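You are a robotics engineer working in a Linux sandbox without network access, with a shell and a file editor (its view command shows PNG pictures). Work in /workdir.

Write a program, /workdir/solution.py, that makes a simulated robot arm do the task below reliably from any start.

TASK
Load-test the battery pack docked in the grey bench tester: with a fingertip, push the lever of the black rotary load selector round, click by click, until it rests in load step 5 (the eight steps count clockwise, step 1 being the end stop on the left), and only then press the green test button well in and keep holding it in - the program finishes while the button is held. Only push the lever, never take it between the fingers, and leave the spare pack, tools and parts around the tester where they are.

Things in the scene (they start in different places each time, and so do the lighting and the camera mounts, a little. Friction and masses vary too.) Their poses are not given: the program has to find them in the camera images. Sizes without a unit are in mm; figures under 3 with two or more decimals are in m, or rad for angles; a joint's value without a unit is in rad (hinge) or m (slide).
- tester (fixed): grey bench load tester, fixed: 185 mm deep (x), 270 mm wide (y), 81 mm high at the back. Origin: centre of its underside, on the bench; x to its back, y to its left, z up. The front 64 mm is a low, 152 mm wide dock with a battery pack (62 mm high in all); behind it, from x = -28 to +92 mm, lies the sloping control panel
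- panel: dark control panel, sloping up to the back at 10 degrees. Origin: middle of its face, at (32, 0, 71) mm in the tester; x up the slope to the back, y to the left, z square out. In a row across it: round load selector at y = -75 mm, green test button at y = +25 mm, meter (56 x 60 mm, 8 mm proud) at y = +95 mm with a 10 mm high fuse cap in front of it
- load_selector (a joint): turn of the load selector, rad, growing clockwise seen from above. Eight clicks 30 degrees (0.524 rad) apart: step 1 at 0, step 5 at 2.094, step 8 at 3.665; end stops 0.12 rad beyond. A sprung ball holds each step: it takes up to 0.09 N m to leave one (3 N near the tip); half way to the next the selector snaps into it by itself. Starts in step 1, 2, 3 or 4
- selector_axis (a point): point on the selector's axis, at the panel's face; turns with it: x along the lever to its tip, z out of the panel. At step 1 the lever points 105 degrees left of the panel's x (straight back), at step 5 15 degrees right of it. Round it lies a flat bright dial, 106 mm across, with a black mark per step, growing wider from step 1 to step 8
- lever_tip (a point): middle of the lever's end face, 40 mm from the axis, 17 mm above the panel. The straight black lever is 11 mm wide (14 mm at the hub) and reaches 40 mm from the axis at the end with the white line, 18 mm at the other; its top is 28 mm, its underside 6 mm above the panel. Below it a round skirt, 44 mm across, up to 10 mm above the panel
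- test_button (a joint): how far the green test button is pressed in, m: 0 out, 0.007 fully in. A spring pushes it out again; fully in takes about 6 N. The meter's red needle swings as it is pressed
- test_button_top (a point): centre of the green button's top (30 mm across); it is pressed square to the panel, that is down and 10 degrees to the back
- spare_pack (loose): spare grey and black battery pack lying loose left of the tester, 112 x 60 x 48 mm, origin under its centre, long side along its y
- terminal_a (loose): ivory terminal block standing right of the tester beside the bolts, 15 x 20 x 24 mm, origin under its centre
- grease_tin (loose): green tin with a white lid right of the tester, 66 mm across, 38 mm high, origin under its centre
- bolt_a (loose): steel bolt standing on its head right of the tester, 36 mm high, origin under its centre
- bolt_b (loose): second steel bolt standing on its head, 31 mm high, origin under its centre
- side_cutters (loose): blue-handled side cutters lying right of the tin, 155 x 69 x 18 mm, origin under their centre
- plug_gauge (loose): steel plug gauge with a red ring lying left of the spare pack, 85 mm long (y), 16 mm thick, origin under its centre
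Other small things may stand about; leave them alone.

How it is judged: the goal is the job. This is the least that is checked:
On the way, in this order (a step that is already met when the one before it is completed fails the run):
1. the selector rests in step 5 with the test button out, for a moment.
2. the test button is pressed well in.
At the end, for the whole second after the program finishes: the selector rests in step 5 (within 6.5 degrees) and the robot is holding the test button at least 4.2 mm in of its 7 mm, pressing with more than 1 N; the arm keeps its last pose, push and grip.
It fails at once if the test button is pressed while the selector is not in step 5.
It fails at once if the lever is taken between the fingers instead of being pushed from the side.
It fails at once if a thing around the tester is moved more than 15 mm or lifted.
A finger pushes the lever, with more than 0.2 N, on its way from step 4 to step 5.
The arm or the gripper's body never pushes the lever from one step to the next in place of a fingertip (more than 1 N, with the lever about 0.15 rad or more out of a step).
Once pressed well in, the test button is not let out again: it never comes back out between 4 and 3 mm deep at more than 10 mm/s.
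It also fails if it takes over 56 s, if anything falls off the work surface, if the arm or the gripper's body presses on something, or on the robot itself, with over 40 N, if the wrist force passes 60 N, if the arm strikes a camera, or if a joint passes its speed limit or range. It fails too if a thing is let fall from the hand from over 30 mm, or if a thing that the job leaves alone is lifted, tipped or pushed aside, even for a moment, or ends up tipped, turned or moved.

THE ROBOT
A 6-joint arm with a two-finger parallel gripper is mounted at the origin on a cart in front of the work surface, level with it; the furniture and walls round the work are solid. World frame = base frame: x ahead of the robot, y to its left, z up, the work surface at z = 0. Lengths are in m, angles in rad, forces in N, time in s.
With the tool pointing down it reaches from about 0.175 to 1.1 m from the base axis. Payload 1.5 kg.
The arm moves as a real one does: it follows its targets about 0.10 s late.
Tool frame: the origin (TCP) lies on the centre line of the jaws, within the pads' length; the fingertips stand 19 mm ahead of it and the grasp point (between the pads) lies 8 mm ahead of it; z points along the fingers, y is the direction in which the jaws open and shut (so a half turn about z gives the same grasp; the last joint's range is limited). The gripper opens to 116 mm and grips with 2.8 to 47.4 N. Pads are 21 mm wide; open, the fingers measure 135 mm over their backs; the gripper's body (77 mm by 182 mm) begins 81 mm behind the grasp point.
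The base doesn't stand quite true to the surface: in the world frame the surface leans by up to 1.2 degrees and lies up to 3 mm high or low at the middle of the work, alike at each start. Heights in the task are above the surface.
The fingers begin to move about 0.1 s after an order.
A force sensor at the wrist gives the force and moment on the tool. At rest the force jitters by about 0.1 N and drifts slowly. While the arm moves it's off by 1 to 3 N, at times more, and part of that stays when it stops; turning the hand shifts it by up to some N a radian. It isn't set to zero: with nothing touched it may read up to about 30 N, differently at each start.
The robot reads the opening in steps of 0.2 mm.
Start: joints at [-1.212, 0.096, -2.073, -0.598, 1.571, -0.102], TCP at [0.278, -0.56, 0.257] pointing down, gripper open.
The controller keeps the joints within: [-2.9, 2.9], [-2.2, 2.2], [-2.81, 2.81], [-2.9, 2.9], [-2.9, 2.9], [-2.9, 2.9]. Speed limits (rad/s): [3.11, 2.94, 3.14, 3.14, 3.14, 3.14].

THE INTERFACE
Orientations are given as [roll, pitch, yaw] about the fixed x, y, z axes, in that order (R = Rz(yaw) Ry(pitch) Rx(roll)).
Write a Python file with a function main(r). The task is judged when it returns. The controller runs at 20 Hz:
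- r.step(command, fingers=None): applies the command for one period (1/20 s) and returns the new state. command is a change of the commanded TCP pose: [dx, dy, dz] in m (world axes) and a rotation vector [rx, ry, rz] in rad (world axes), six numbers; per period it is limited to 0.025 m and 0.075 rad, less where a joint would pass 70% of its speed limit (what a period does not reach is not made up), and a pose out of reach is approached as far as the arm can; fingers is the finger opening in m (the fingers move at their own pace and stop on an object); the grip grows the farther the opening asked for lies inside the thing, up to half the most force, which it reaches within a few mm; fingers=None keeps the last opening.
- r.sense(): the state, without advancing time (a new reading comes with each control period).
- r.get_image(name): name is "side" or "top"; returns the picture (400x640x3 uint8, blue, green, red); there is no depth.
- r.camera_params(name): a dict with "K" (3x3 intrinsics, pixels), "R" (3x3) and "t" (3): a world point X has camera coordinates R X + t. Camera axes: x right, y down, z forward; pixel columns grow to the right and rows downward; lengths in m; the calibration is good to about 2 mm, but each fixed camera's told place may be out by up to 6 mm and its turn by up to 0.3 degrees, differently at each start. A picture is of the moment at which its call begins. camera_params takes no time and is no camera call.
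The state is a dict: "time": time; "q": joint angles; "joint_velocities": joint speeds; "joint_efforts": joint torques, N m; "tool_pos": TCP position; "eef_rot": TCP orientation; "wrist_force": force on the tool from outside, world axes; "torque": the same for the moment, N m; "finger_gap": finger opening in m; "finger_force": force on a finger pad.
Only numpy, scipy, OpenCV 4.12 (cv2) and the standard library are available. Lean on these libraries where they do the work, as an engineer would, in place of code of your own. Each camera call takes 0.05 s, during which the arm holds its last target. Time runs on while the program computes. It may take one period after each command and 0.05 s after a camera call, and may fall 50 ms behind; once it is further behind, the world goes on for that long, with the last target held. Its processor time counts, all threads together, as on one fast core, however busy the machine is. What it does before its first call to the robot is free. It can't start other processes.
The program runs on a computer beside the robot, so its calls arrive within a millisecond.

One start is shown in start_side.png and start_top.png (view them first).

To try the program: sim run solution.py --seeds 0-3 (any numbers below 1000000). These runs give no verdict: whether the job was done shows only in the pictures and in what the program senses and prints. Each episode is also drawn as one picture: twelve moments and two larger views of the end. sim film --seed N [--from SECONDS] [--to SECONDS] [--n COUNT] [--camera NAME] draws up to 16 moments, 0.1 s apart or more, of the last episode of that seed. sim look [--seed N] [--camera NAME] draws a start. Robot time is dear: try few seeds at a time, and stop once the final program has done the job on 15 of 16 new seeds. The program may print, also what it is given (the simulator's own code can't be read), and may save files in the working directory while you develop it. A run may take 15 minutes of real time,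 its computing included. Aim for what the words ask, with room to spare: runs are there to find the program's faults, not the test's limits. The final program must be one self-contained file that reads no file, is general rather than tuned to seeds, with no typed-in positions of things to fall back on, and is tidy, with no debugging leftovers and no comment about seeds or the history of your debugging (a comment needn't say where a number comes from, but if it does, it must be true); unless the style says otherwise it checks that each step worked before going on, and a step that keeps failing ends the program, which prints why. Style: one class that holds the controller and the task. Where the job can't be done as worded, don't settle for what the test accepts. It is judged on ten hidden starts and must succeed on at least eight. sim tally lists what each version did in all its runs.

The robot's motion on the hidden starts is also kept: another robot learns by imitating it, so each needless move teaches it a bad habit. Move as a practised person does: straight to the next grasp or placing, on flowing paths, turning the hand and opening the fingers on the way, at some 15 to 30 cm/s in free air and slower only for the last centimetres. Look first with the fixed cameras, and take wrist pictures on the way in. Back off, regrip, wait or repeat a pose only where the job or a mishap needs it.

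View /workdir/start_side.png

View /workdir/start_top.png

```bash
cd /workdir; ls -la; sim --help; sim run --help; sim look --help; sim film --help; nproc; python3 -c "import cv2,scipy;print(cv2.__version__,scipy.__version__)"
```

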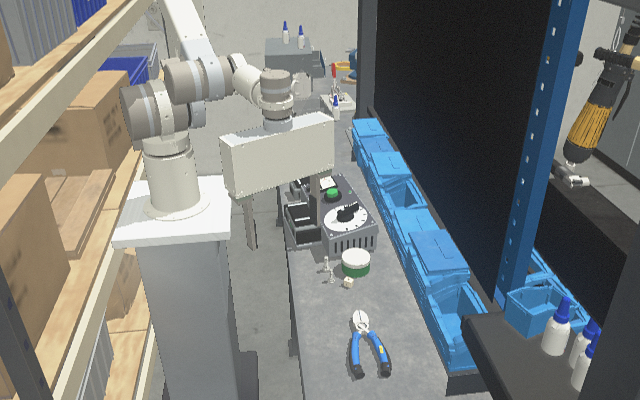

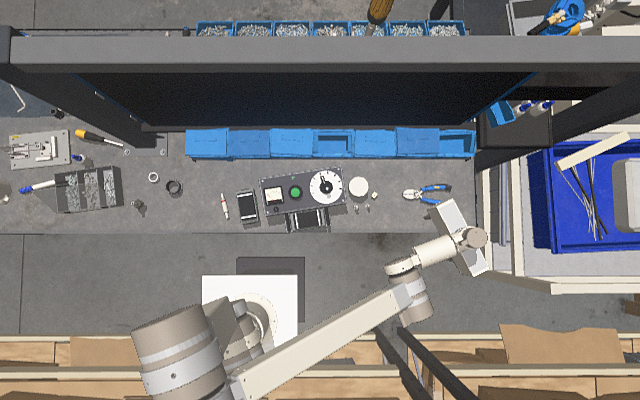

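```text
total 884
drwxr-xr-x  3 agent agent   4096 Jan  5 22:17 .
drwxr-xr-x 23 root  root    4096 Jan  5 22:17 ..
drwxr-xr-x  2 agent agent   4096 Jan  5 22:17 pics
-rw-r--r--  1 agent agent 427624 Jan  1  1970 start_side.png
-rw-r--r--  1 agent agent 460125 Jan  1  1970 start_top.png
usage: sim [-h] {run,look,film,tally} ...

positional arguments:
  {run,look,film,tally}

options:
  -h, --help            show this help message and exit
usage: sim run [-h] [--seeds SEEDS] [--film] program

positional arguments:
  program

options:
  -h, --help     show this help message and exit
  --seeds SEEDS
  --film
usage: sim look [-h] [--seed SEED] [--camera CAMERA]

options:
  -h, --help       show this help message and exit
  --seed SEED
  --camera CAMERA
usage: sim film [-h] [--seed SEED] [--from START] [--to STOP] [--n N]
                [--camera CAMERA]

options:
  -h, --help       show this help message and exit
  --seed SEED
  --from START
  --to STOP
  --n N
  --camera CAMERA
4
4.12.0 1.16.1
```

```bash
cd /workdir; ls pics; sim tally; sim look --seed 1; sim look --seed 2 --camera top; ls pics
python3 -c "
import cv2,numpy as np
a=cv2.imread('start_top.png')[150:250,230:390];b=cv2.imread('start_side.png')[165:265,255:415]
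cv2.imwrite('z.png',np.vstack([cv2.resize(x,None,fx=6,fy=6,interpolation=cv2.INTER_CUBIC) for x in (a,b)]))"
```

View /workdir/z.png

```text
no runs yet
picture: /workdir/pics/look_1.png
picture: /workdir/pics/look_2.png
look_1.png
look_2.png
```

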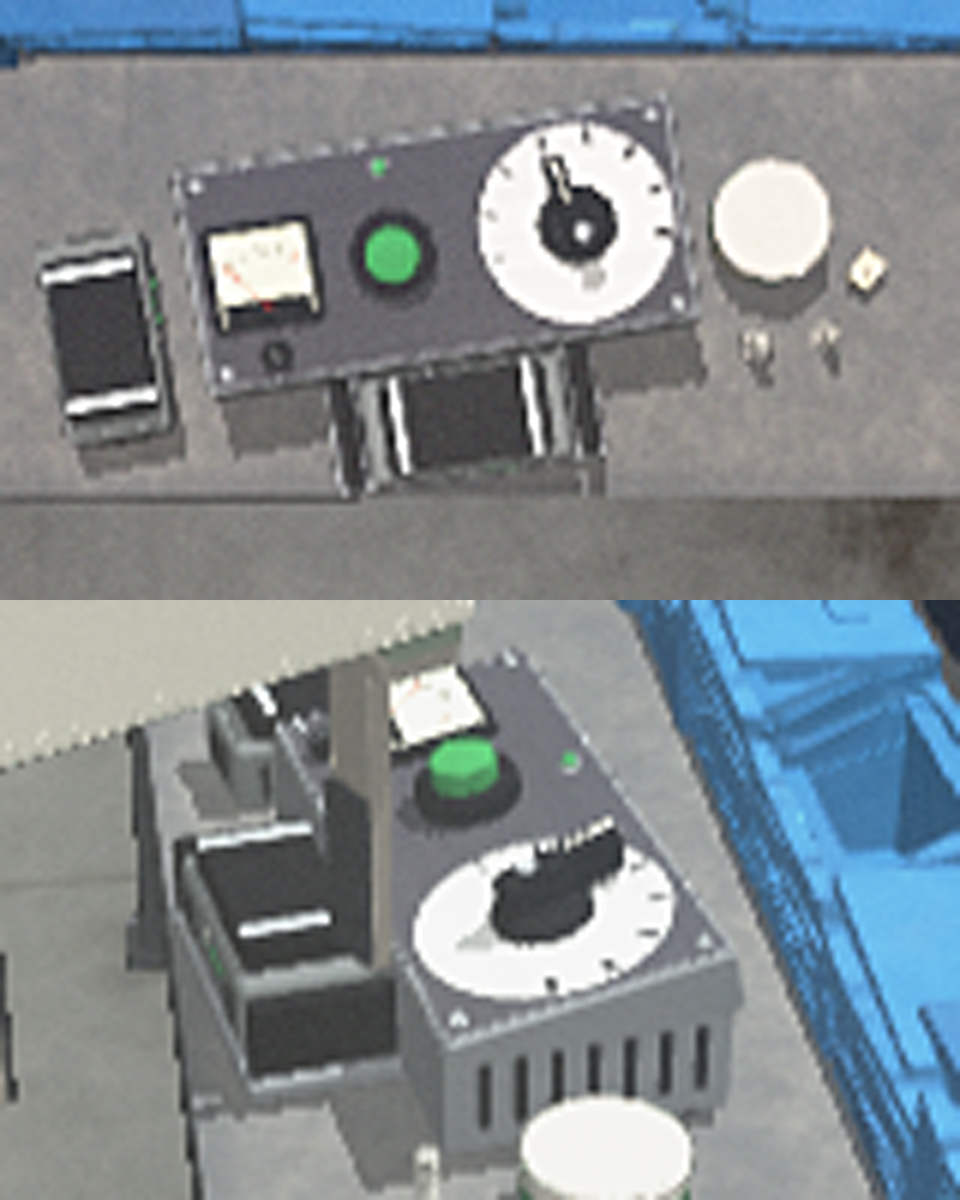

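View /workdir/pics/look_1.png

```bash
cd /workdir; mkdir -p data; cat > grab.py <<'E'
import numpy as np, pickle, os
def main(r):
    d={n:(r.get_image(n),r.camera_params(n)) for n in ("top","side")}
    d['s']=r.sense()
    k=abs(hash(d['top'][0].tobytes()))%100000
    pickle.dump(d,open(f'/workdir/data/g{k}.pkl','wb'))
    print(k,d['s'])
    for n in("top","side"):
        p=d[n][1];R=np.array(p['R']);print(n,np.array(p['K']).round(1).tolist(),-R.T@np.array(p['t']),R[2])
E
sim run grab.py --seeds 0-5; ls data pics
```

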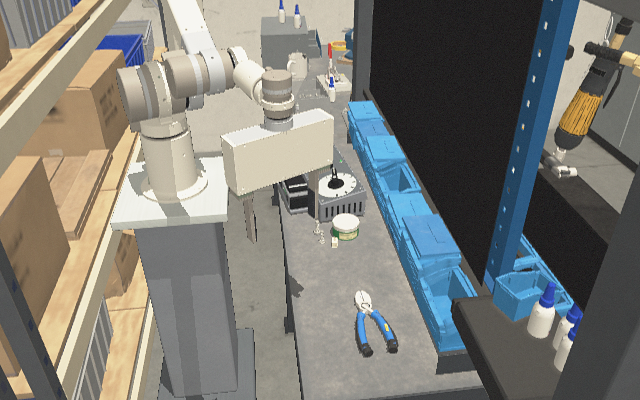

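```text
seed 0: ran (1.4 s)
  peaks (forces smoothed over 0.04 s; joint_speed as a share of its limit): {'wrist_N': 0.02, 'joint_speed': 0.0}
  printed:
    49673 {'time': 0.1, 'q': array([-1.21150418,  0.09601833, -2.07382914, -0.59748536,  1.57078916,
           -0.10249229]), 'joint_velocities': array([ 0.00311957,  0.00192396, -0.00056695,  0.00228852, -0.00140365,
            0.00176768]), 'joint_efforts': array([ 2.11416583e-01, -2.09677461e+01,  2.10486550e+01, -2.33454205e+00,
           -2.55324336e-02,  8.23512553e-03]), 'tool_pos': array([ 0.27828544, -0.55913212,  0.25668435]), 'eef_rot': array([-3.14143958e+00,  1.55831210e-03, -1.10901176e+00]), 'wrist_force': array([  4.49041911,   8.4120339 , -14.23576114]), 'torque': array([ 0.26367343, -0.01402723,  0.07331432]), 'finger_force': 0.0, 'finger_gap': 0.115995}
    top [[417.2, 0.0, 309.6], [0.0, 417.2, 203.1], [0.0, 0.0, 1.0]] [ 0.28381936 -0.17154476  1.3947672 ] [ 0.08887091 -0.016641   -0.99590413]
    side [[527.3, 0.0, 316.5], [0.0, 527.3, 197.2], [0.0, 0.0, 1.0]] [ 0.22999803 -1.31843731  0.77857056] [ 0.11615499  0.84087203 -0.52862297]
seed 1: ran (1.4 s)
  peaks (forces smoothed over 0.04 s; joint_speed as a share of its limit): {'wrist_N': 0.02, 'joint_speed': 0.0}
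  printed:
    56490 {'time': 0.1, 'q': array([-1.21150445,  0.09602875, -2.07382674, -0.59746547,  1.57080158,
           -0.10251776]), 'joint_velocities': array([-0.00115422, -0.0009326 , -0.0024487 , -0.0001069 ,  0.00092487,
            0.00086568]), 'joint_efforts': array([ 1.74338618e-01, -2.09434639e+01,  2.10684908e+01, -2.33465484e+00,
           -1.69509692e-02,  1.10178504e-02]), 'tool_pos': array([ 0.27828663, -0.55912792,  0.25667592]), 'eef_rot': array([-3.14142433e+00,  1.58478302e-03, -1.10898656e+00]), 'wrist_force': array([ 1.44171455, -8.25234821, -3.63174679]), 'torque': array([ 0.02159728,  0.0003542 , -0.00261246]), 'finger_force': 0.0, 'finger_gap': 0.115995}
    top [[417.2, 0.0, 309.6], [0.0, 417.2, 203.1], [0.0, 0.0, 1.0]] [ 0.28360043 -0.18230251  1.3904468 ] [ 0.06432306 -0.02176989 -0.99769164]
    side [[527.3, 0.0, 316.5], [0.0, 527.3, 197.2], [0.0, 0.0, 1.0]] [ 0.24755482 -1.31309221  0.80171363] [ 0.10337389  0.82448666 -0.55635922]
seed 2: ran (1.4 s)
  peaks (forces smoothed over 0.04 s; joint_speed as a share of its limit): {'wrist_N': 0.02, 'joint_speed': 0.0}
  printed:
    39654 {'time': 0.1, 'q': array([-1.21149031,  0.09602608, -2.07382123, -0.59747895,  1.57079655,
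           -0.10250902]), 'joint_velocities': array([0.00325157, 0.00073523, 0.00032398, 0.00067734, 0.00191655,
           0.002114  ]), 'joint_efforts': array([ 1.97613757e-01, -2.09725861e+01,  2.10567091e+01, -2.38609705e+00,
           -6.48152563e-03, -7.62969223e-03]), 'tool_pos': array([ 0.27829554, -0.55912984,  0.25668302]), 'eef_rot': array([-3.14143157e+00,  1.56375914e-03, -1.10898116e+00]), 'wrist_force': array([ -0.27021131,  -3.12893631, -12.46393601]), 'torque': array([ 0.09009422, -0.18991593,  0.04881189]), 'finger_force': 0.0, 'finger_gap': 0.115995}
    top [[417.2, 0.0, 309.6], [0.0, 417.2, 203.1], [0.0, 0.0, 1.0]] [ 0.26984051 -0.18938594  1.41941206] [ 0.0859556  -0.01233738 -0.99622258]
    side [[527.3, 0.0, 316.5], [0.0, 527.3, 197.2], [0.0, 0.0, 1.0]] [ 0.25263926 -1.31821917  0.79688394] [ 0.11108811  0.84468412 -0.5236107 ]
seed 3: ran (1.4 s)
  peaks (forces smoothed over 0.04 s; joint_speed as a share of its limit): {'wrist_N': 0.02, 'joint_speed': 0.0}
  printed:
    30659 {'time': 0.1, 'q': array([-1.21150338,  0.09602091, -2.07383351, -0.59748024,  1.57080332,
           -0.10250899]), 'joint_velocities': array([ 0.00349255,  0.00375719, -0.00079516,  0.00143849,  0.00178002,
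           -0.00180894]), 'joint_efforts': array([ 1.87921799e-01, -2.09611899e+01,  2.10468578e+01, -2.33651879e+00,
           -1.36246635e-02, -2.81300057e-03]), 'tool_pos': array([ 0.27828764, -0.55912761,  0.25667937]), 'eef_rot': array([-3.14142423e+00,  1.56885927e-03, -1.10899426e+00]), 'wrist_force': array([3.95709864, 0.03086709, 0.44289506]), 'torque': array([-0.00241824, -0.04974927,  0.02238856]), 'finger_force': 0.0, 'finger_gap': 0.115995}
    top [[417.2, 0.0, 309.6], [0.0, 417.2, 203.1], [0.0, 0.0, 1.0]] [ 0.2850964  -0.18988942  1.41435285] [ 0.07202393 -0.01265785 -0.99732258]
    side [[527.3, 0.0, 316.5], [0.0, 527.3, 197.2], [0.0, 0.0, 1.0]] [ 0.2295955  -1.3207262   0.79359293] [ 0.12480327  0.83334554 -0.53847875]
seed 4: ran (1.4 s)
  peaks (forces smoothed over 0.04 s; joint_speed as a share of its limit): {'wrist_N': 0.02, 'joint_speed': 0.0}
  printed:
    3976 {'time': 0.1, 'q': array([-1.21150254,  0.09603695, -2.07382706, -0.59747407,  1.57079184,
           -0.1024945 ]), 'joint_velocities': array([-0.00146825,  0.00065288, -0.00170132,  0.00098001, -0.00020093,
            0.00171759]), 'joint_efforts': array([ 1.81515854e-01, -2.09823457e+01,  2.10357369e+01, -2.33483215e+00,
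           -3.30912467e-03,  9.45228570e-03]), 'tool_pos': array([ 0.2782862 , -0.55912955,  0.25667209]), 'eef_rot': array([-3.14143407e+00,  1.58570598e-03, -1.10900791e+00]), 'wrist_force': array([-10.26906142,  -0.94860211,  -3.05461319]), 'torque': array([-0.05828631,  0.27668673,  0.07339756]), 'finger_force': 0.0, 'finger_gap': 0.115995}
    top [[417.2, 0.0, 309.6], [0.0, 417.2, 203.1], [0.0, 0.0, 1.0]] [ 0.28579424 -0.18414745  1.3870747 ] [ 0.09089933 -0.02384089 -0.99557467]
    side [[527.3, 0.0, 316.5], [0.0, 527.3, 197.2], [0.0, 0.0, 1.0]] [ 0.23657134 -1.31181348  0.80224418] [ 0.12294628  0.83308543 -0.53930778]
seed 5: ran (1.4 s)
  peaks (forces smoothed over 0.04 s; joint_speed as a share of its limit): {'wrist_N': 0.02, 'joint_speed': 0.0}
  printed:
    26159 {'time': 0.1, 'q': array([-1.21151893,  0.09603171, -2.07383212, -0.59747346,  1.57080849,
           -0.10249836]), 'joint_velocities': array([ 0.00072714,  0.00151675, -0.0002969 , -0.00237453, -0.00075535,
           -0.00088885]), 'joint_efforts': array([ 2.02499571e-01, -2.09809684e+01,  2.10633118e+01, -2.34103772e+00,
           -2.71792249e-02,  5.66441901e-03]), 'tool_pos': array([ 0.27827961, -0.55913046,  0.25667232]), 'eef_rot': array([-3.14141745e+00,  1.58444297e-03, -1.10902044e+00]), 'wrist_force': array([ 1.97727474, -9.96139835, -2.05469674]), 'torque': array([-0.68845942, -0.07669086, -0.26379029]), 'finger_force': 0.0, 'finger_gap': 0.115995}
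    top [[417.2, 0.0, 309.6], [0.0, 417.2, 203.1], [0.0, 0.0, 1.0]] [ 0.26018033 -0.18350541  1.41704841] [ 0.09685677 -0.01912593 -0.99511455]
    side [[527.3, 0.0, 316.5], [0.0, 527.3, 197.2], [0.0, 0.0, 1.0]] [ 0.25852611 -1.32350031  0.78776307] [ 0.09109882  0.845588   -0.52600565]
6 run
data:
g26159.pkl
g30659.pkl
g39654.pkl
g3976.pkl
g49673.pkl
g56490.pkl

pics:
look_1.png
look_2.png
```

```bash
cd /workdir; cd data; i=0; for k in 49673 56490 39654 30659 3976 26159; do [ -f g$k.pkl ] && mv g$k.pkl s$i.pkl; i=$((i+1)); done; cd ..; ls data
python3 -c "
import cv2,numpy as np,pickle
rows=[]
for i in range(6):
    d=pickle.load(open(f'data/s{i}.pkl','rb'))
    a=d['top'][0][140:240,220:400];b=d['side'][0][155:255,245:425]
    rows.append(np.hstack([cv2.resize(x,None,fx=3,fy=3,interpolation=cv2.INTER_CUBIC) for x in (a,b)]))
cv2.imwrite('z.png',np.vstack(rows))"
```

View /workdir/z.png

```text
s0.pkl
s1.pkl
s2.pkl
s3.pkl
s4.pkl
s5.pkl
```

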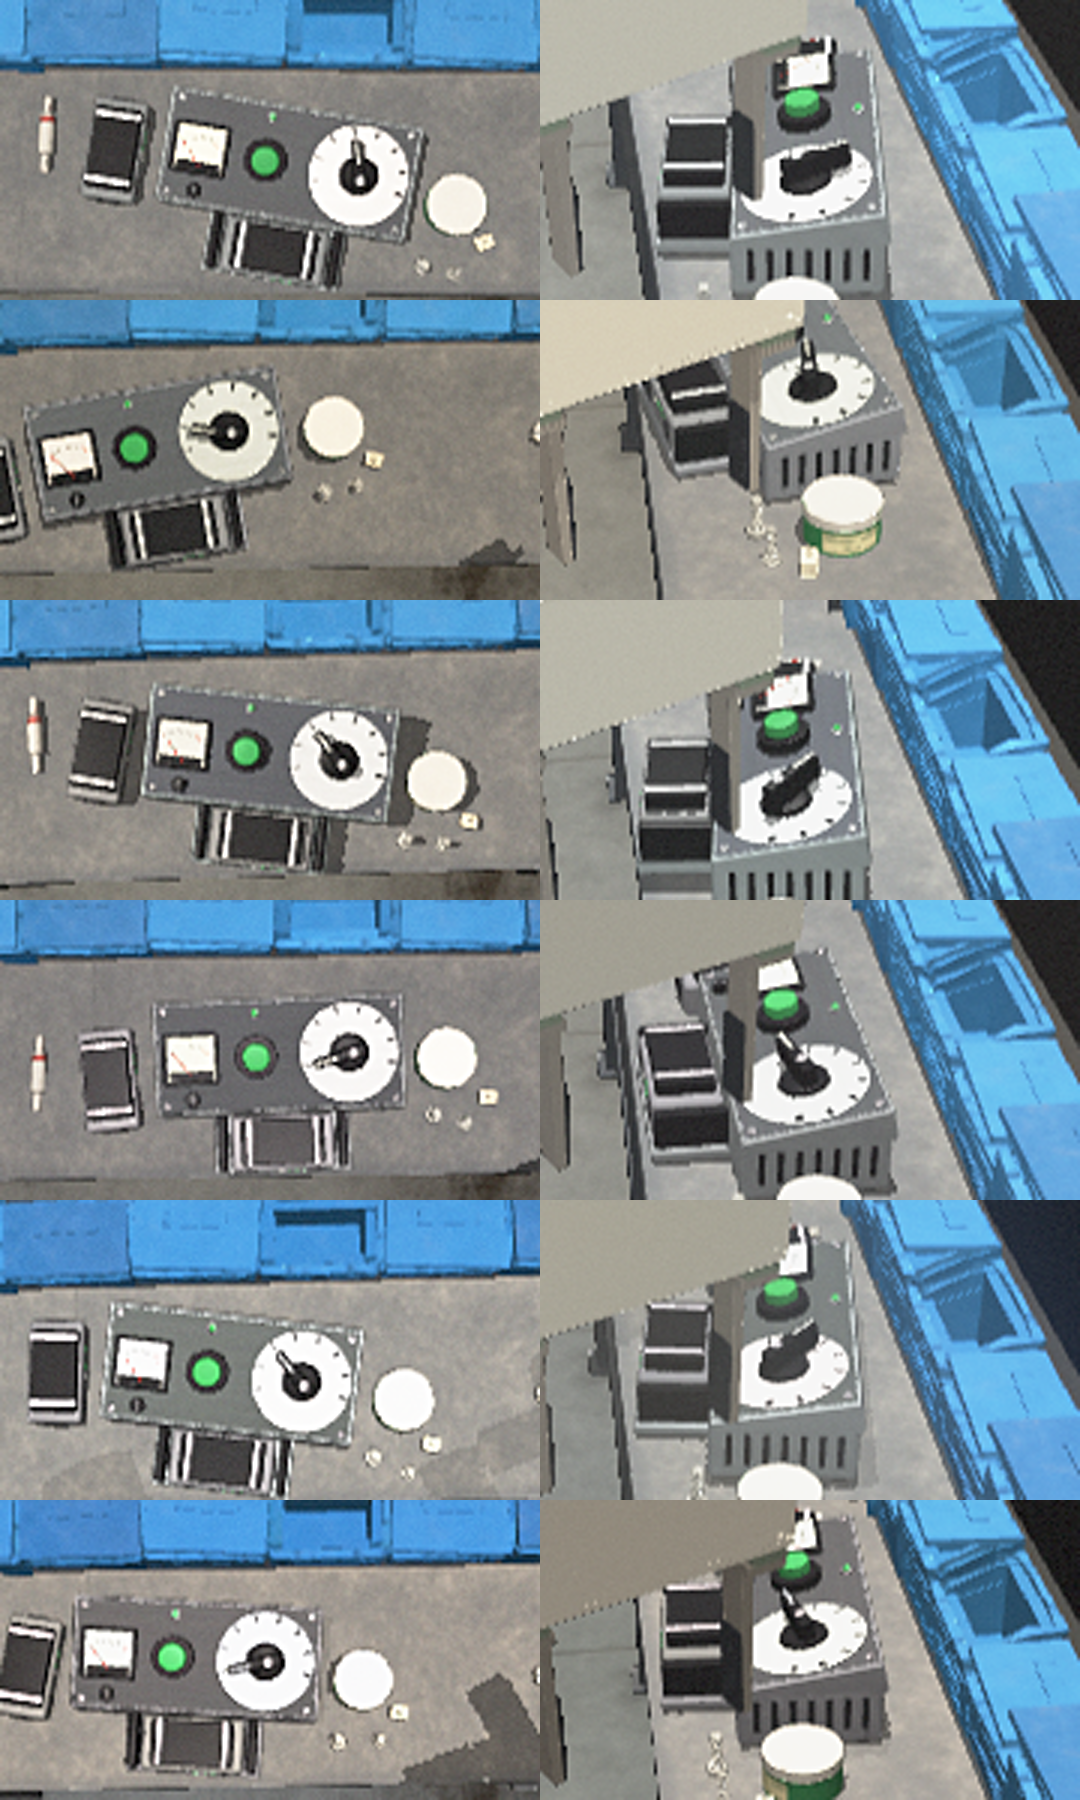

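```bash
cd /workdir; cat > ov.py <<'E'
import cv2,numpy as np,pickle,itertools
from scipy.spatial.transform import Rotation as Ro
rows=[]
for i in (0,5):
    d=pickle.load(open(f'data/s{i}.pkl','rb'));s=d['s'];R=Ro.from_euler('xyz',s['eef_rot']).as_matrix()
    row=[]
    for n,w,f in(('top',54,7),('side',94,4)):
        im,c=d[n]
        def pr(P):
            X=(np.array(P)@R.T+s['tool_pos'])@np.array(c['R']).T+c['t'];u=X@np.array(c['K']).T;return u[...,:2]/u[...,2:]
        o=(pr([0,0,-.1])-w).astype(int)
        z=cv2.resize(im[o[1]:o[1]+2*w,o[0]:o[0]+2*w],None,fx=f,fy=f,interpolation=cv2.INTER_CUBIC)[:750,:750].copy()
        for P in list(itertools.product((-.0385,.0385),(-.091,.091),(-.073,-.16)))+list(itertools.product((-.0105,.0105),(-.058,.058),(.019,))):
            cv2.circle(z,tuple(((pr(P)-o+.5)*f).astype(int).tolist()),3,(0,0,255),-1)
        row.append(z)
    rows.append(np.hstack(row))
cv2.imwrite('z.png',np.vstack(rows))
E
python3 ov.py
```

View /workdir/z.png

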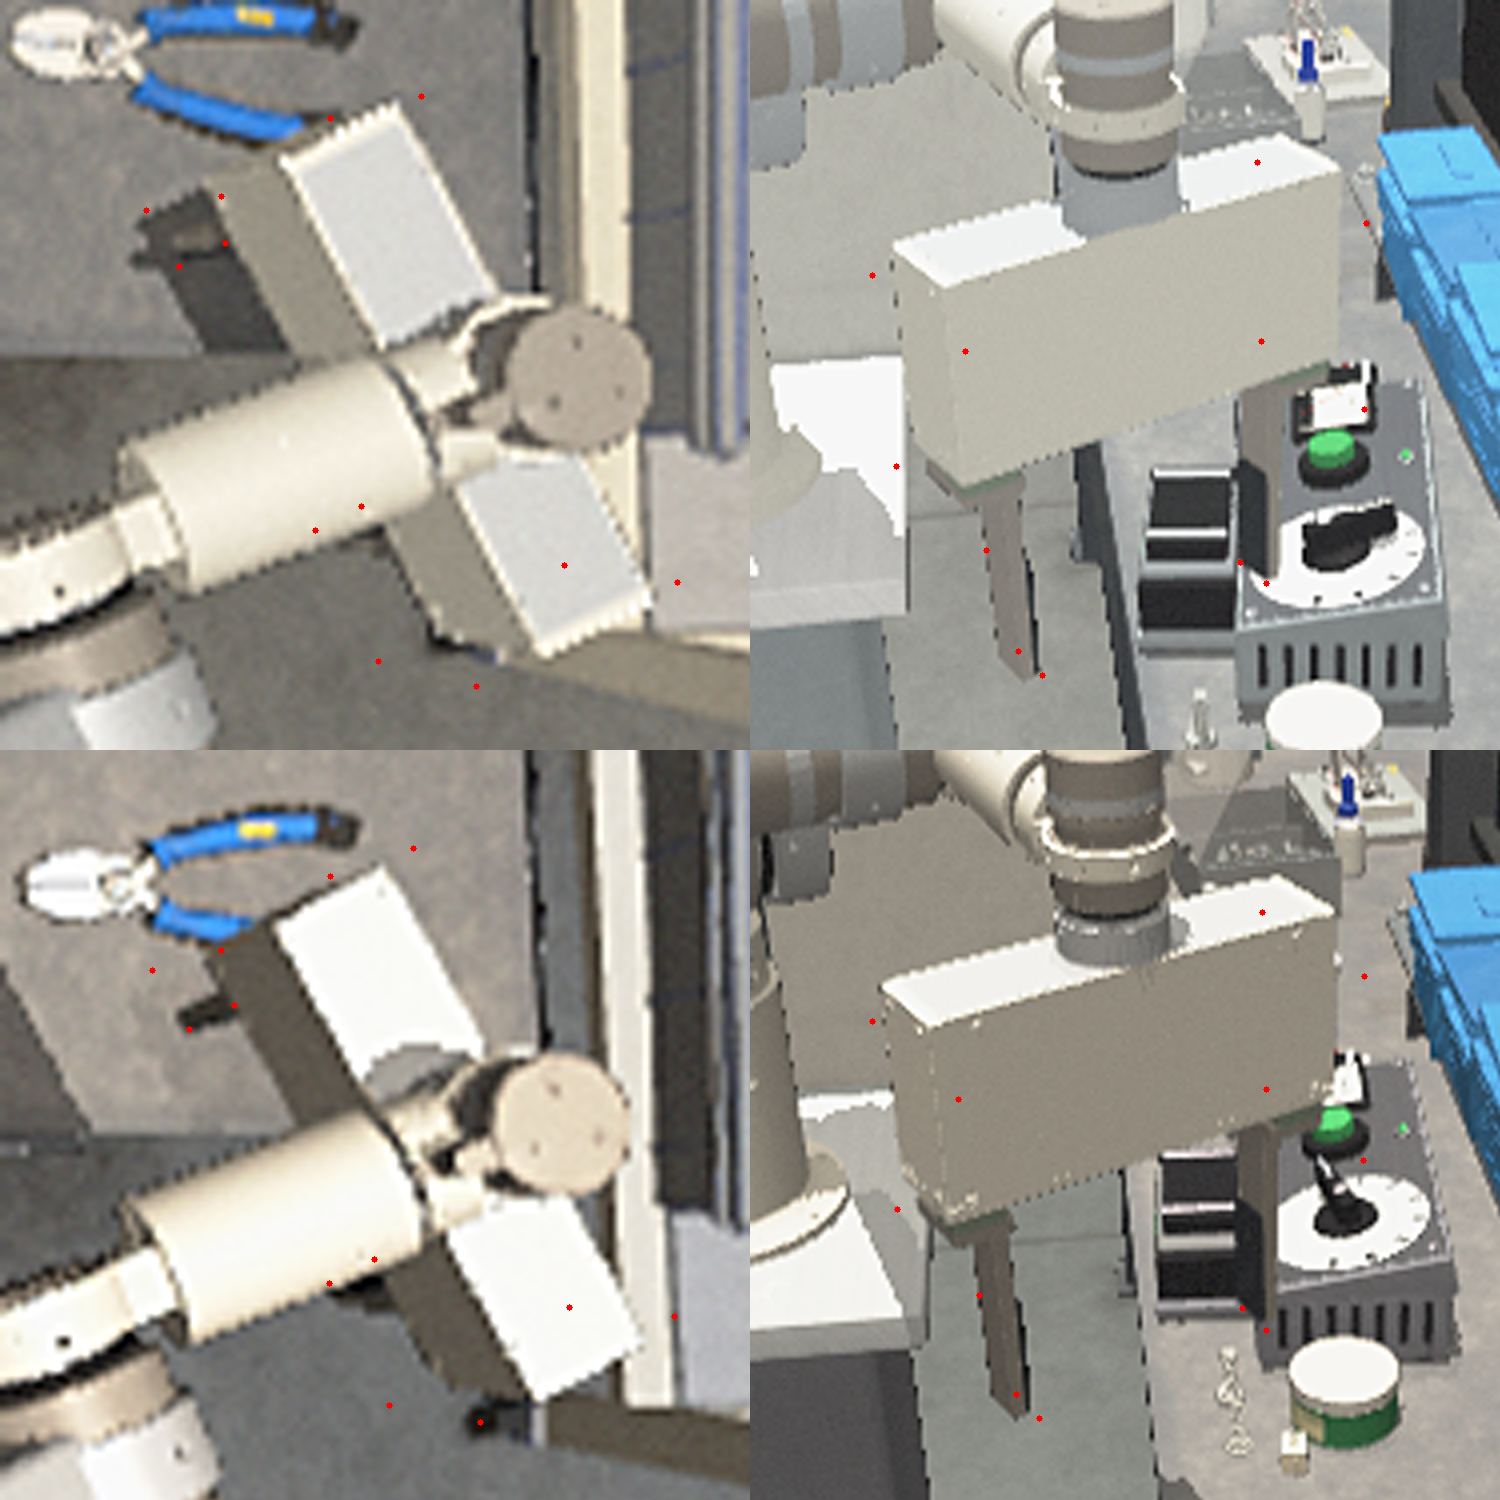

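```bash
cd /workdir; cat > poses.py <<'E'
import numpy as np, pickle
from scipy.spatial.transform import Rotation as Ro
def main(r):
    s=r.sense();p=s['tool_pos'].copy();R=Ro.from_euler('xyz',s['eef_rot']);out=[]
    def snap():
        d={n:(r.get_image(n),r.camera_params(n)) for n in ("top","side")};d['s']=r.sense();out.append(d)
        print((d['s']['tool_pos']-p).round(4),d['s']['wrist_force'].round(2),d['s']['q'].round(2),d['s']['finger_gap'],d['s']['finger_force'])
    snap()
    for P,yaw,tilt in(([.36,-.45,.15],-100,[0,0,0]),([.36,-.42,.12],-180,[0,0,0]),([.36,-.42,.15],-135,[20,0,0]),([.38,-.42,.15],-135,[0,-22,0]),([.40,-.2,.17],-135,[0,-10,0])):
        R1=Ro.from_rotvec(tilt,degrees=True)*Ro.from_euler('xyz',[180,0,yaw],degrees=True)
        w=(R1*R.inv()).as_rotvec();n=32
        for f in np.diff(.5-.5*np.cos(np.linspace(0,np.pi,n+1))): r.step(np.r_[(P-p)*f,w*f],0.0)
        p=np.array(P);R=R1
        for _ in range(7): r.step(np.zeros(6))
        snap()
    pickle.dump(out,open('/workdir/data/poses.pkl','wb'))
E
sim run poses.py --seeds 5
cat > ov2.py <<'E'
import cv2,numpy as np,pickle,itertools
from scipy.spatial.transform import Rotation as Ro
T=[]
for d in pickle.load(open('data/poses.pkl','rb')):
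    s=d['s'];R=Ro.from_euler('xyz',s['eef_rot']).as_matrix()
    for n,w,f in(('top',50,4),('side',80,2.5)):
        im,c=d[n]
        def pr(P):
            X=(np.array(P)@R.T+s['tool_pos'])@np.array(c['R']).T+c['t'];u=X@np.array(c['K']).T;return u[...,:2]/u[...,2:]
        o=(pr([0,0,-.09])-w).astype(int)
        z=cv2.resize(im[o[1]:o[1]+2*w,o[0]:o[0]+2*w],None,fx=f,fy=f,interpolation=cv2.INTER_CUBIC)
        for P in itertools.product((-.022,.022),(-.085,.085),(-.175,)):
            cv2.circle(z,tuple(((pr(P)-o+.5)*f).astype(int).tolist()),2,(0,0,255),-1)
        T.append(z)
cv2.imwrite('z.png',np.vstack([np.hstack(T[i:i+4]) for i in (0,4,8)]))
E
python3 ov2.py
```

View /workdir/z.png

```text
seed 5: ran (11.65 s)
  peaks (forces smoothed over 0.04 s; joint_speed as a share of its limit): {'wrist_N': 0.7, 'joint_speed': 0.44}
  printed:
    [-0.  0. -0.] [ 1.98 -9.96 -2.05] [-1.21  0.1  -2.07 -0.6   1.57 -0.1 ] 0.115995 0.0
    [ 0.0002 -0.0008  0.0013] [  2.55 -10.09  -2.05] [-1.01  0.19 -2.26 -0.88  1.57  0.74] 0.00037 0.0
    [ 0.0001 -0.0004  0.0007] [  3.34 -11.73  -1.77] [-0.98  0.21 -2.32 -0.96  1.57  2.16] 0.00037 0.0
    [ 0.     -0.0001  0.0005] [  3.57 -11.36  -2.18] [-1.05  0.2  -2.14 -0.46  1.74  1.28] 0.00037 0.0
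    [ 0.0003 -0.0007  0.0012] [  2.42 -10.43  -1.65] [-1.08  0.2  -2.41 -1.22  1.91  1.31] 0.00037 0.0
    [ 0.0002 -0.0002  0.0009] [  3.15 -10.53  -2.03] [-0.66 -0.13 -2.61 -1.05  1.68  1.7 ] 0.00037 0.0
seed 5 drawn, picture: /workdir/pics/film_7_5.png
1 run
```

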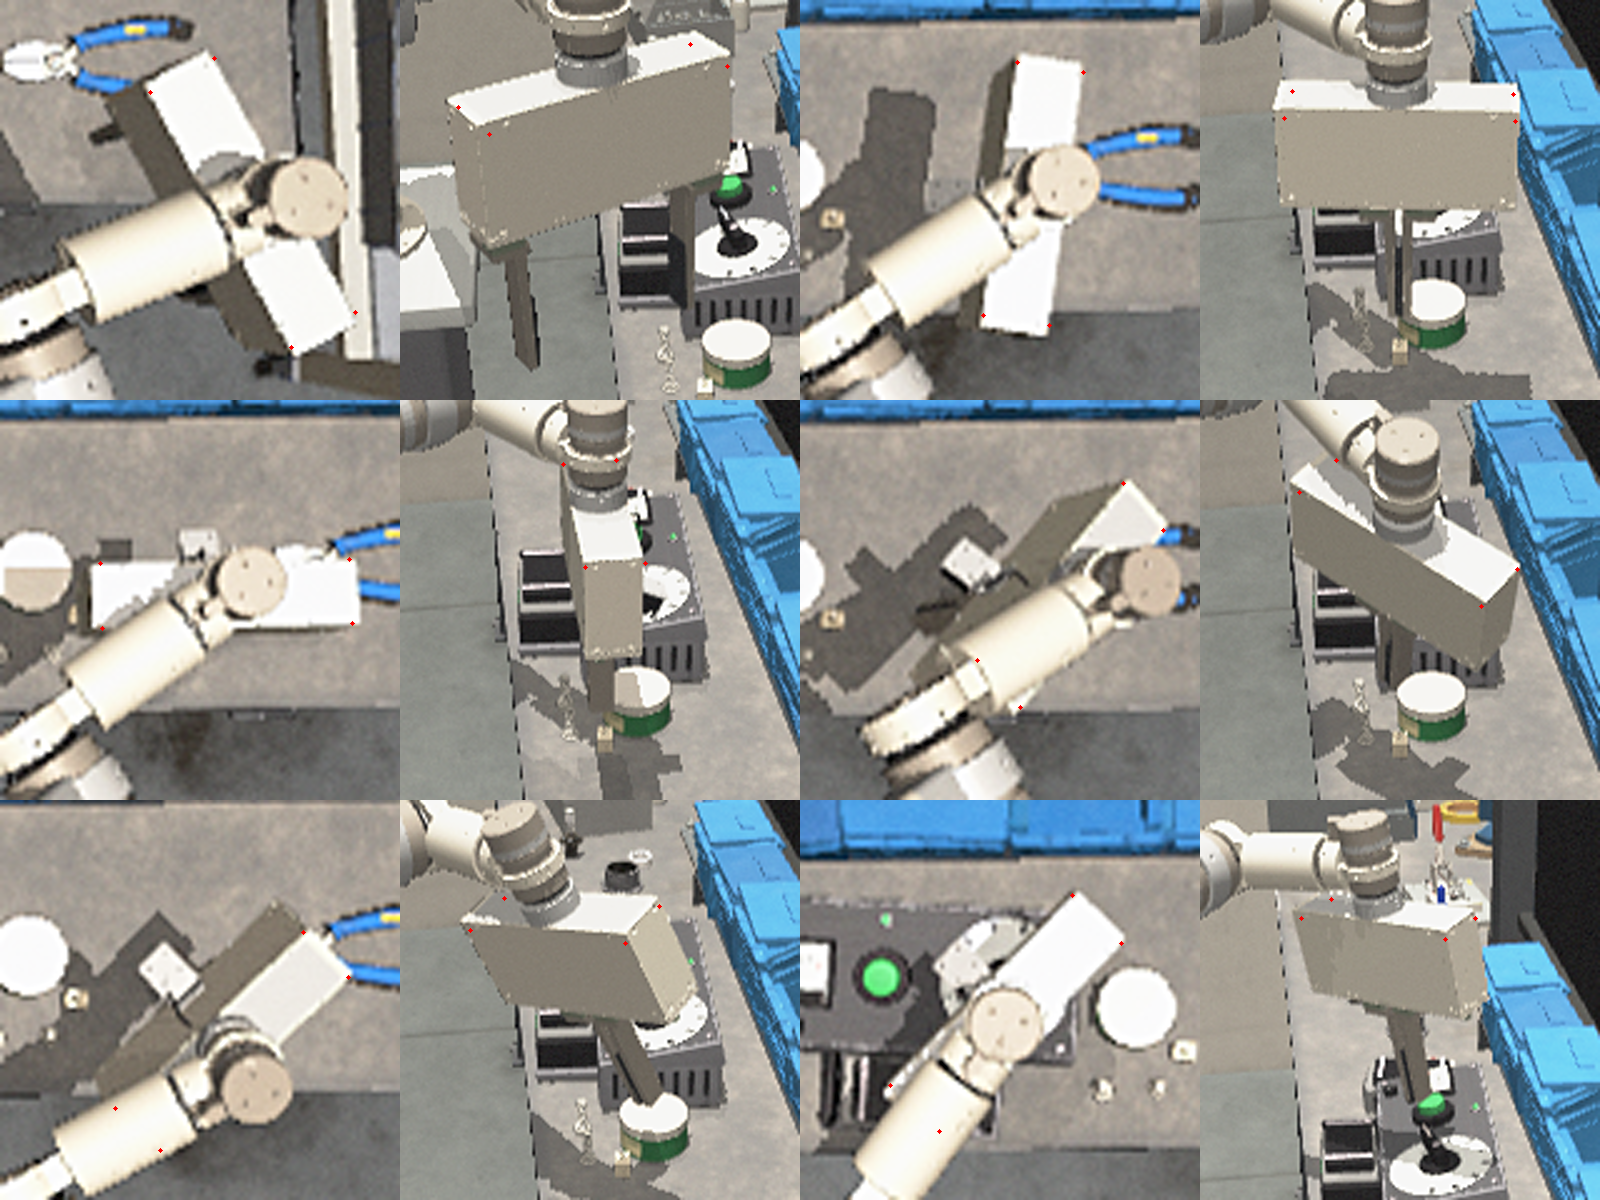

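```bash
cd /workdir; cat > ba.py <<'E'
import cv2,numpy as np,pickle
from scipy.spatial.transform import Rotation as Ro
from scipy.optimize import least_squares
from scipy.ndimage import map_coordinates as mc
D=[(0,d) for d in pickle.load(open('data/poses.pkl','rb'))]+[(i+1,pickle.load(open(f'data/s{i}.pkl','rb'))) for i in range(5)]
U=[];N=[]
for s in(-1,1):
    for t in np.r_[np.linspace(.45,.93,8),-np.linspace(.45,.93,8)]:U.append([s,t]);N.append([0,s])
    for t in np.linspace(-.75,.75,10):U.append([t,s]);N.append([-s,0])
U=np.array(U);N=np.array(N)
def proj(x,k,d,n,U):
    s=d['s'];R=Ro.from_euler('xyz',s['eef_rot']);c=d[n][1];e=x[7+k*12+6*(n=='side'):][:6]
    P=R.apply(np.c_[U*x[:2]+x[3:5],np.full(len(U),x[2])])+s['tool_pos']
    X=Ro.from_rotvec(e[3:]).apply(P@np.array(c['R']).T+c['t'])+e[:3];u=X@np.array(c['K']).T;return u[:,:2]/u[:,2:]
x=np.r_[.021,.088,-.18,0,0,0,0,np.zeros(72)]
for w in(5,3,2,1.5):
    M=[]
    for k,d in D:
        for n in('top','side'):
            g=cv2.cvtColor(d[n][0],6).astype(float);u=proj(x,k,d,n,U);t=proj(x,k,d,n,U+.01*N)-u;t/=np.linalg.norm(t,axis=1)[:,None]
            nn=t[:,::-1]*[1,-1];nn*=np.sign(((u-u.mean(0))*nn).sum(1))[:,None]
            o=np.arange(-w,w+.01,.1);f=lambda a:mc(g,(u[:,None]+nn[:,None]*(o+a)[None,:,None]).T[::-1],order=1).T
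            G=f(-.7)-f(.7);j=G.argmax(1);ok=(G.max(1)>35)&(j>0)&(j<len(o)-1)
            M.append((k,d,n,U[ok],(u+nn*o[j][:,None])[ok],nn[ok]))
    def res(x):return np.concatenate([(((proj(x,k,d,n,Uk)-u)*nn).sum(1)+x[5+(n=='side')])/.5 for k,d,n,Uk,u,nn in M]+[x[7:]/.003,x[5:7]/.3])
    o=least_squares(res,x,loss='soft_l1',x_scale='jac');x=o.x
    print((x[:5]*1e3).round(2),x[5:7],np.median(abs(o.fun))*.5)
print((np.sqrt(np.diag(np.linalg.inv(o.jac.T@o.jac)))[:5]*1e3).round(2));print((x[7:].reshape(-1,12)*1e3).round(1))
# arm kinematics: planar two-link fit
S=[d['s'] for k,d in D[:6]]
def fk(p,s):
    q=s['q'];R=Ro.from_euler('xyz',s['eef_rot']).as_matrix()
    a=q[1]+p[7];b=q[1]-q[2]+p[8];c=q[1]-q[2]+q[3]
    rr=p[0]*np.sin(a)+p[1]*np.sin(b)+p[2]*np.sin(c);z=p[3]+p[0]*np.cos(a)+p[1]*np.cos(b)+p[2]*np.cos(c)
    return Ro.from_euler('z',q[0]).apply([rr+p[6],p[4],z])+p[5]*R[:,2]
o=least_squares(lambda p:np.r_[np.concatenate([fk(p,s)-s['tool_pos'] for s in S]),p[6:]*.1],[.5,.5,.1,.15,.05,.25,0,0,0]);print(o.x.round(4),abs(o.fun).max())
d=D[1][1];im=d['side'][0]
s=d['s'];R=Ro.from_euler('xyz',s['eef_rot']);T=[]
for j in(1,2,4):
    d=D[j][1];xx=x.copy();xx[:5]=[.0105,.0095,.019,0,0];u=proj(xx,0,d,'side',np.array([[1,1],[1,-1],[-1,1],[-1,-1]]));o=(u.mean(0)-[20,40]).astype(int)
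    z=cv2.resize(d['side'][0][o[1]:o[1]+55,o[0]:o[0]+40],None,fx=10,fy=10,interpolation=cv2.INTER_CUBIC)
    for a in u:cv2.circle(z,tuple(((a-o+.5)*10).astype(int).tolist()),3,(0,0,255),-1)
    T.append(z)
cv2.imwrite('z.png',np.hstack(T))
E
python3 ba.py
```

View /workdir/z.png

```text
[  21.82   90.41 -179.29   -0.37   -0.2 ] [0.26709582 0.28272095] 0.18487276603667352
[  21.89   90.55 -179.2    -0.32   -0.31] [0.1990161  0.26542303] 0.17441334479510262
[  21.81   90.52 -179.21   -0.2    -0.37] [0.19112494 0.30215852] 0.15732250457567137
[  21.84   90.53 -179.25   -0.18   -0.36] [0.16216365 0.30147083] 0.1670112022844064
[0.32 0.3  0.55 0.2  0.21]
[[-0.2  0.7  2.7  0.1 -0.8  1.7 -0.3 -0.9 -0.5  3.1 -2.4 -2.6]
 [-1.1 -2.1 -2.3  1.4 -0.3  0.   0.5 -0.   1.1 -0.3 -0.9  4.3]
 [-3.3  1.3  0.6 -1.9 -3.7 -0.4  2.8  0.4  4.8 -0.6  1.6 -2. ]
 [-0.7 -2.2 -0.8  2.6 -0.5  0.5  1.5 -2.2  4.4  2.   0.7 -5.9]
 [ 1.3 -1.4 -2.2  0.6  2.  -0.8  2.3 -0.8  4.  -2.   0.7  2.2]
 [-1.7  2.5  0.4 -1.9 -2.3  2.9 -0.3  0.8 -1.  -0.5 -0.4  0.5]]
[ 0.4728  0.4937  0.1685  0.287   0.0639  0.2223  0.     -0.     -0.    ] 2.500875062594332e-10
```

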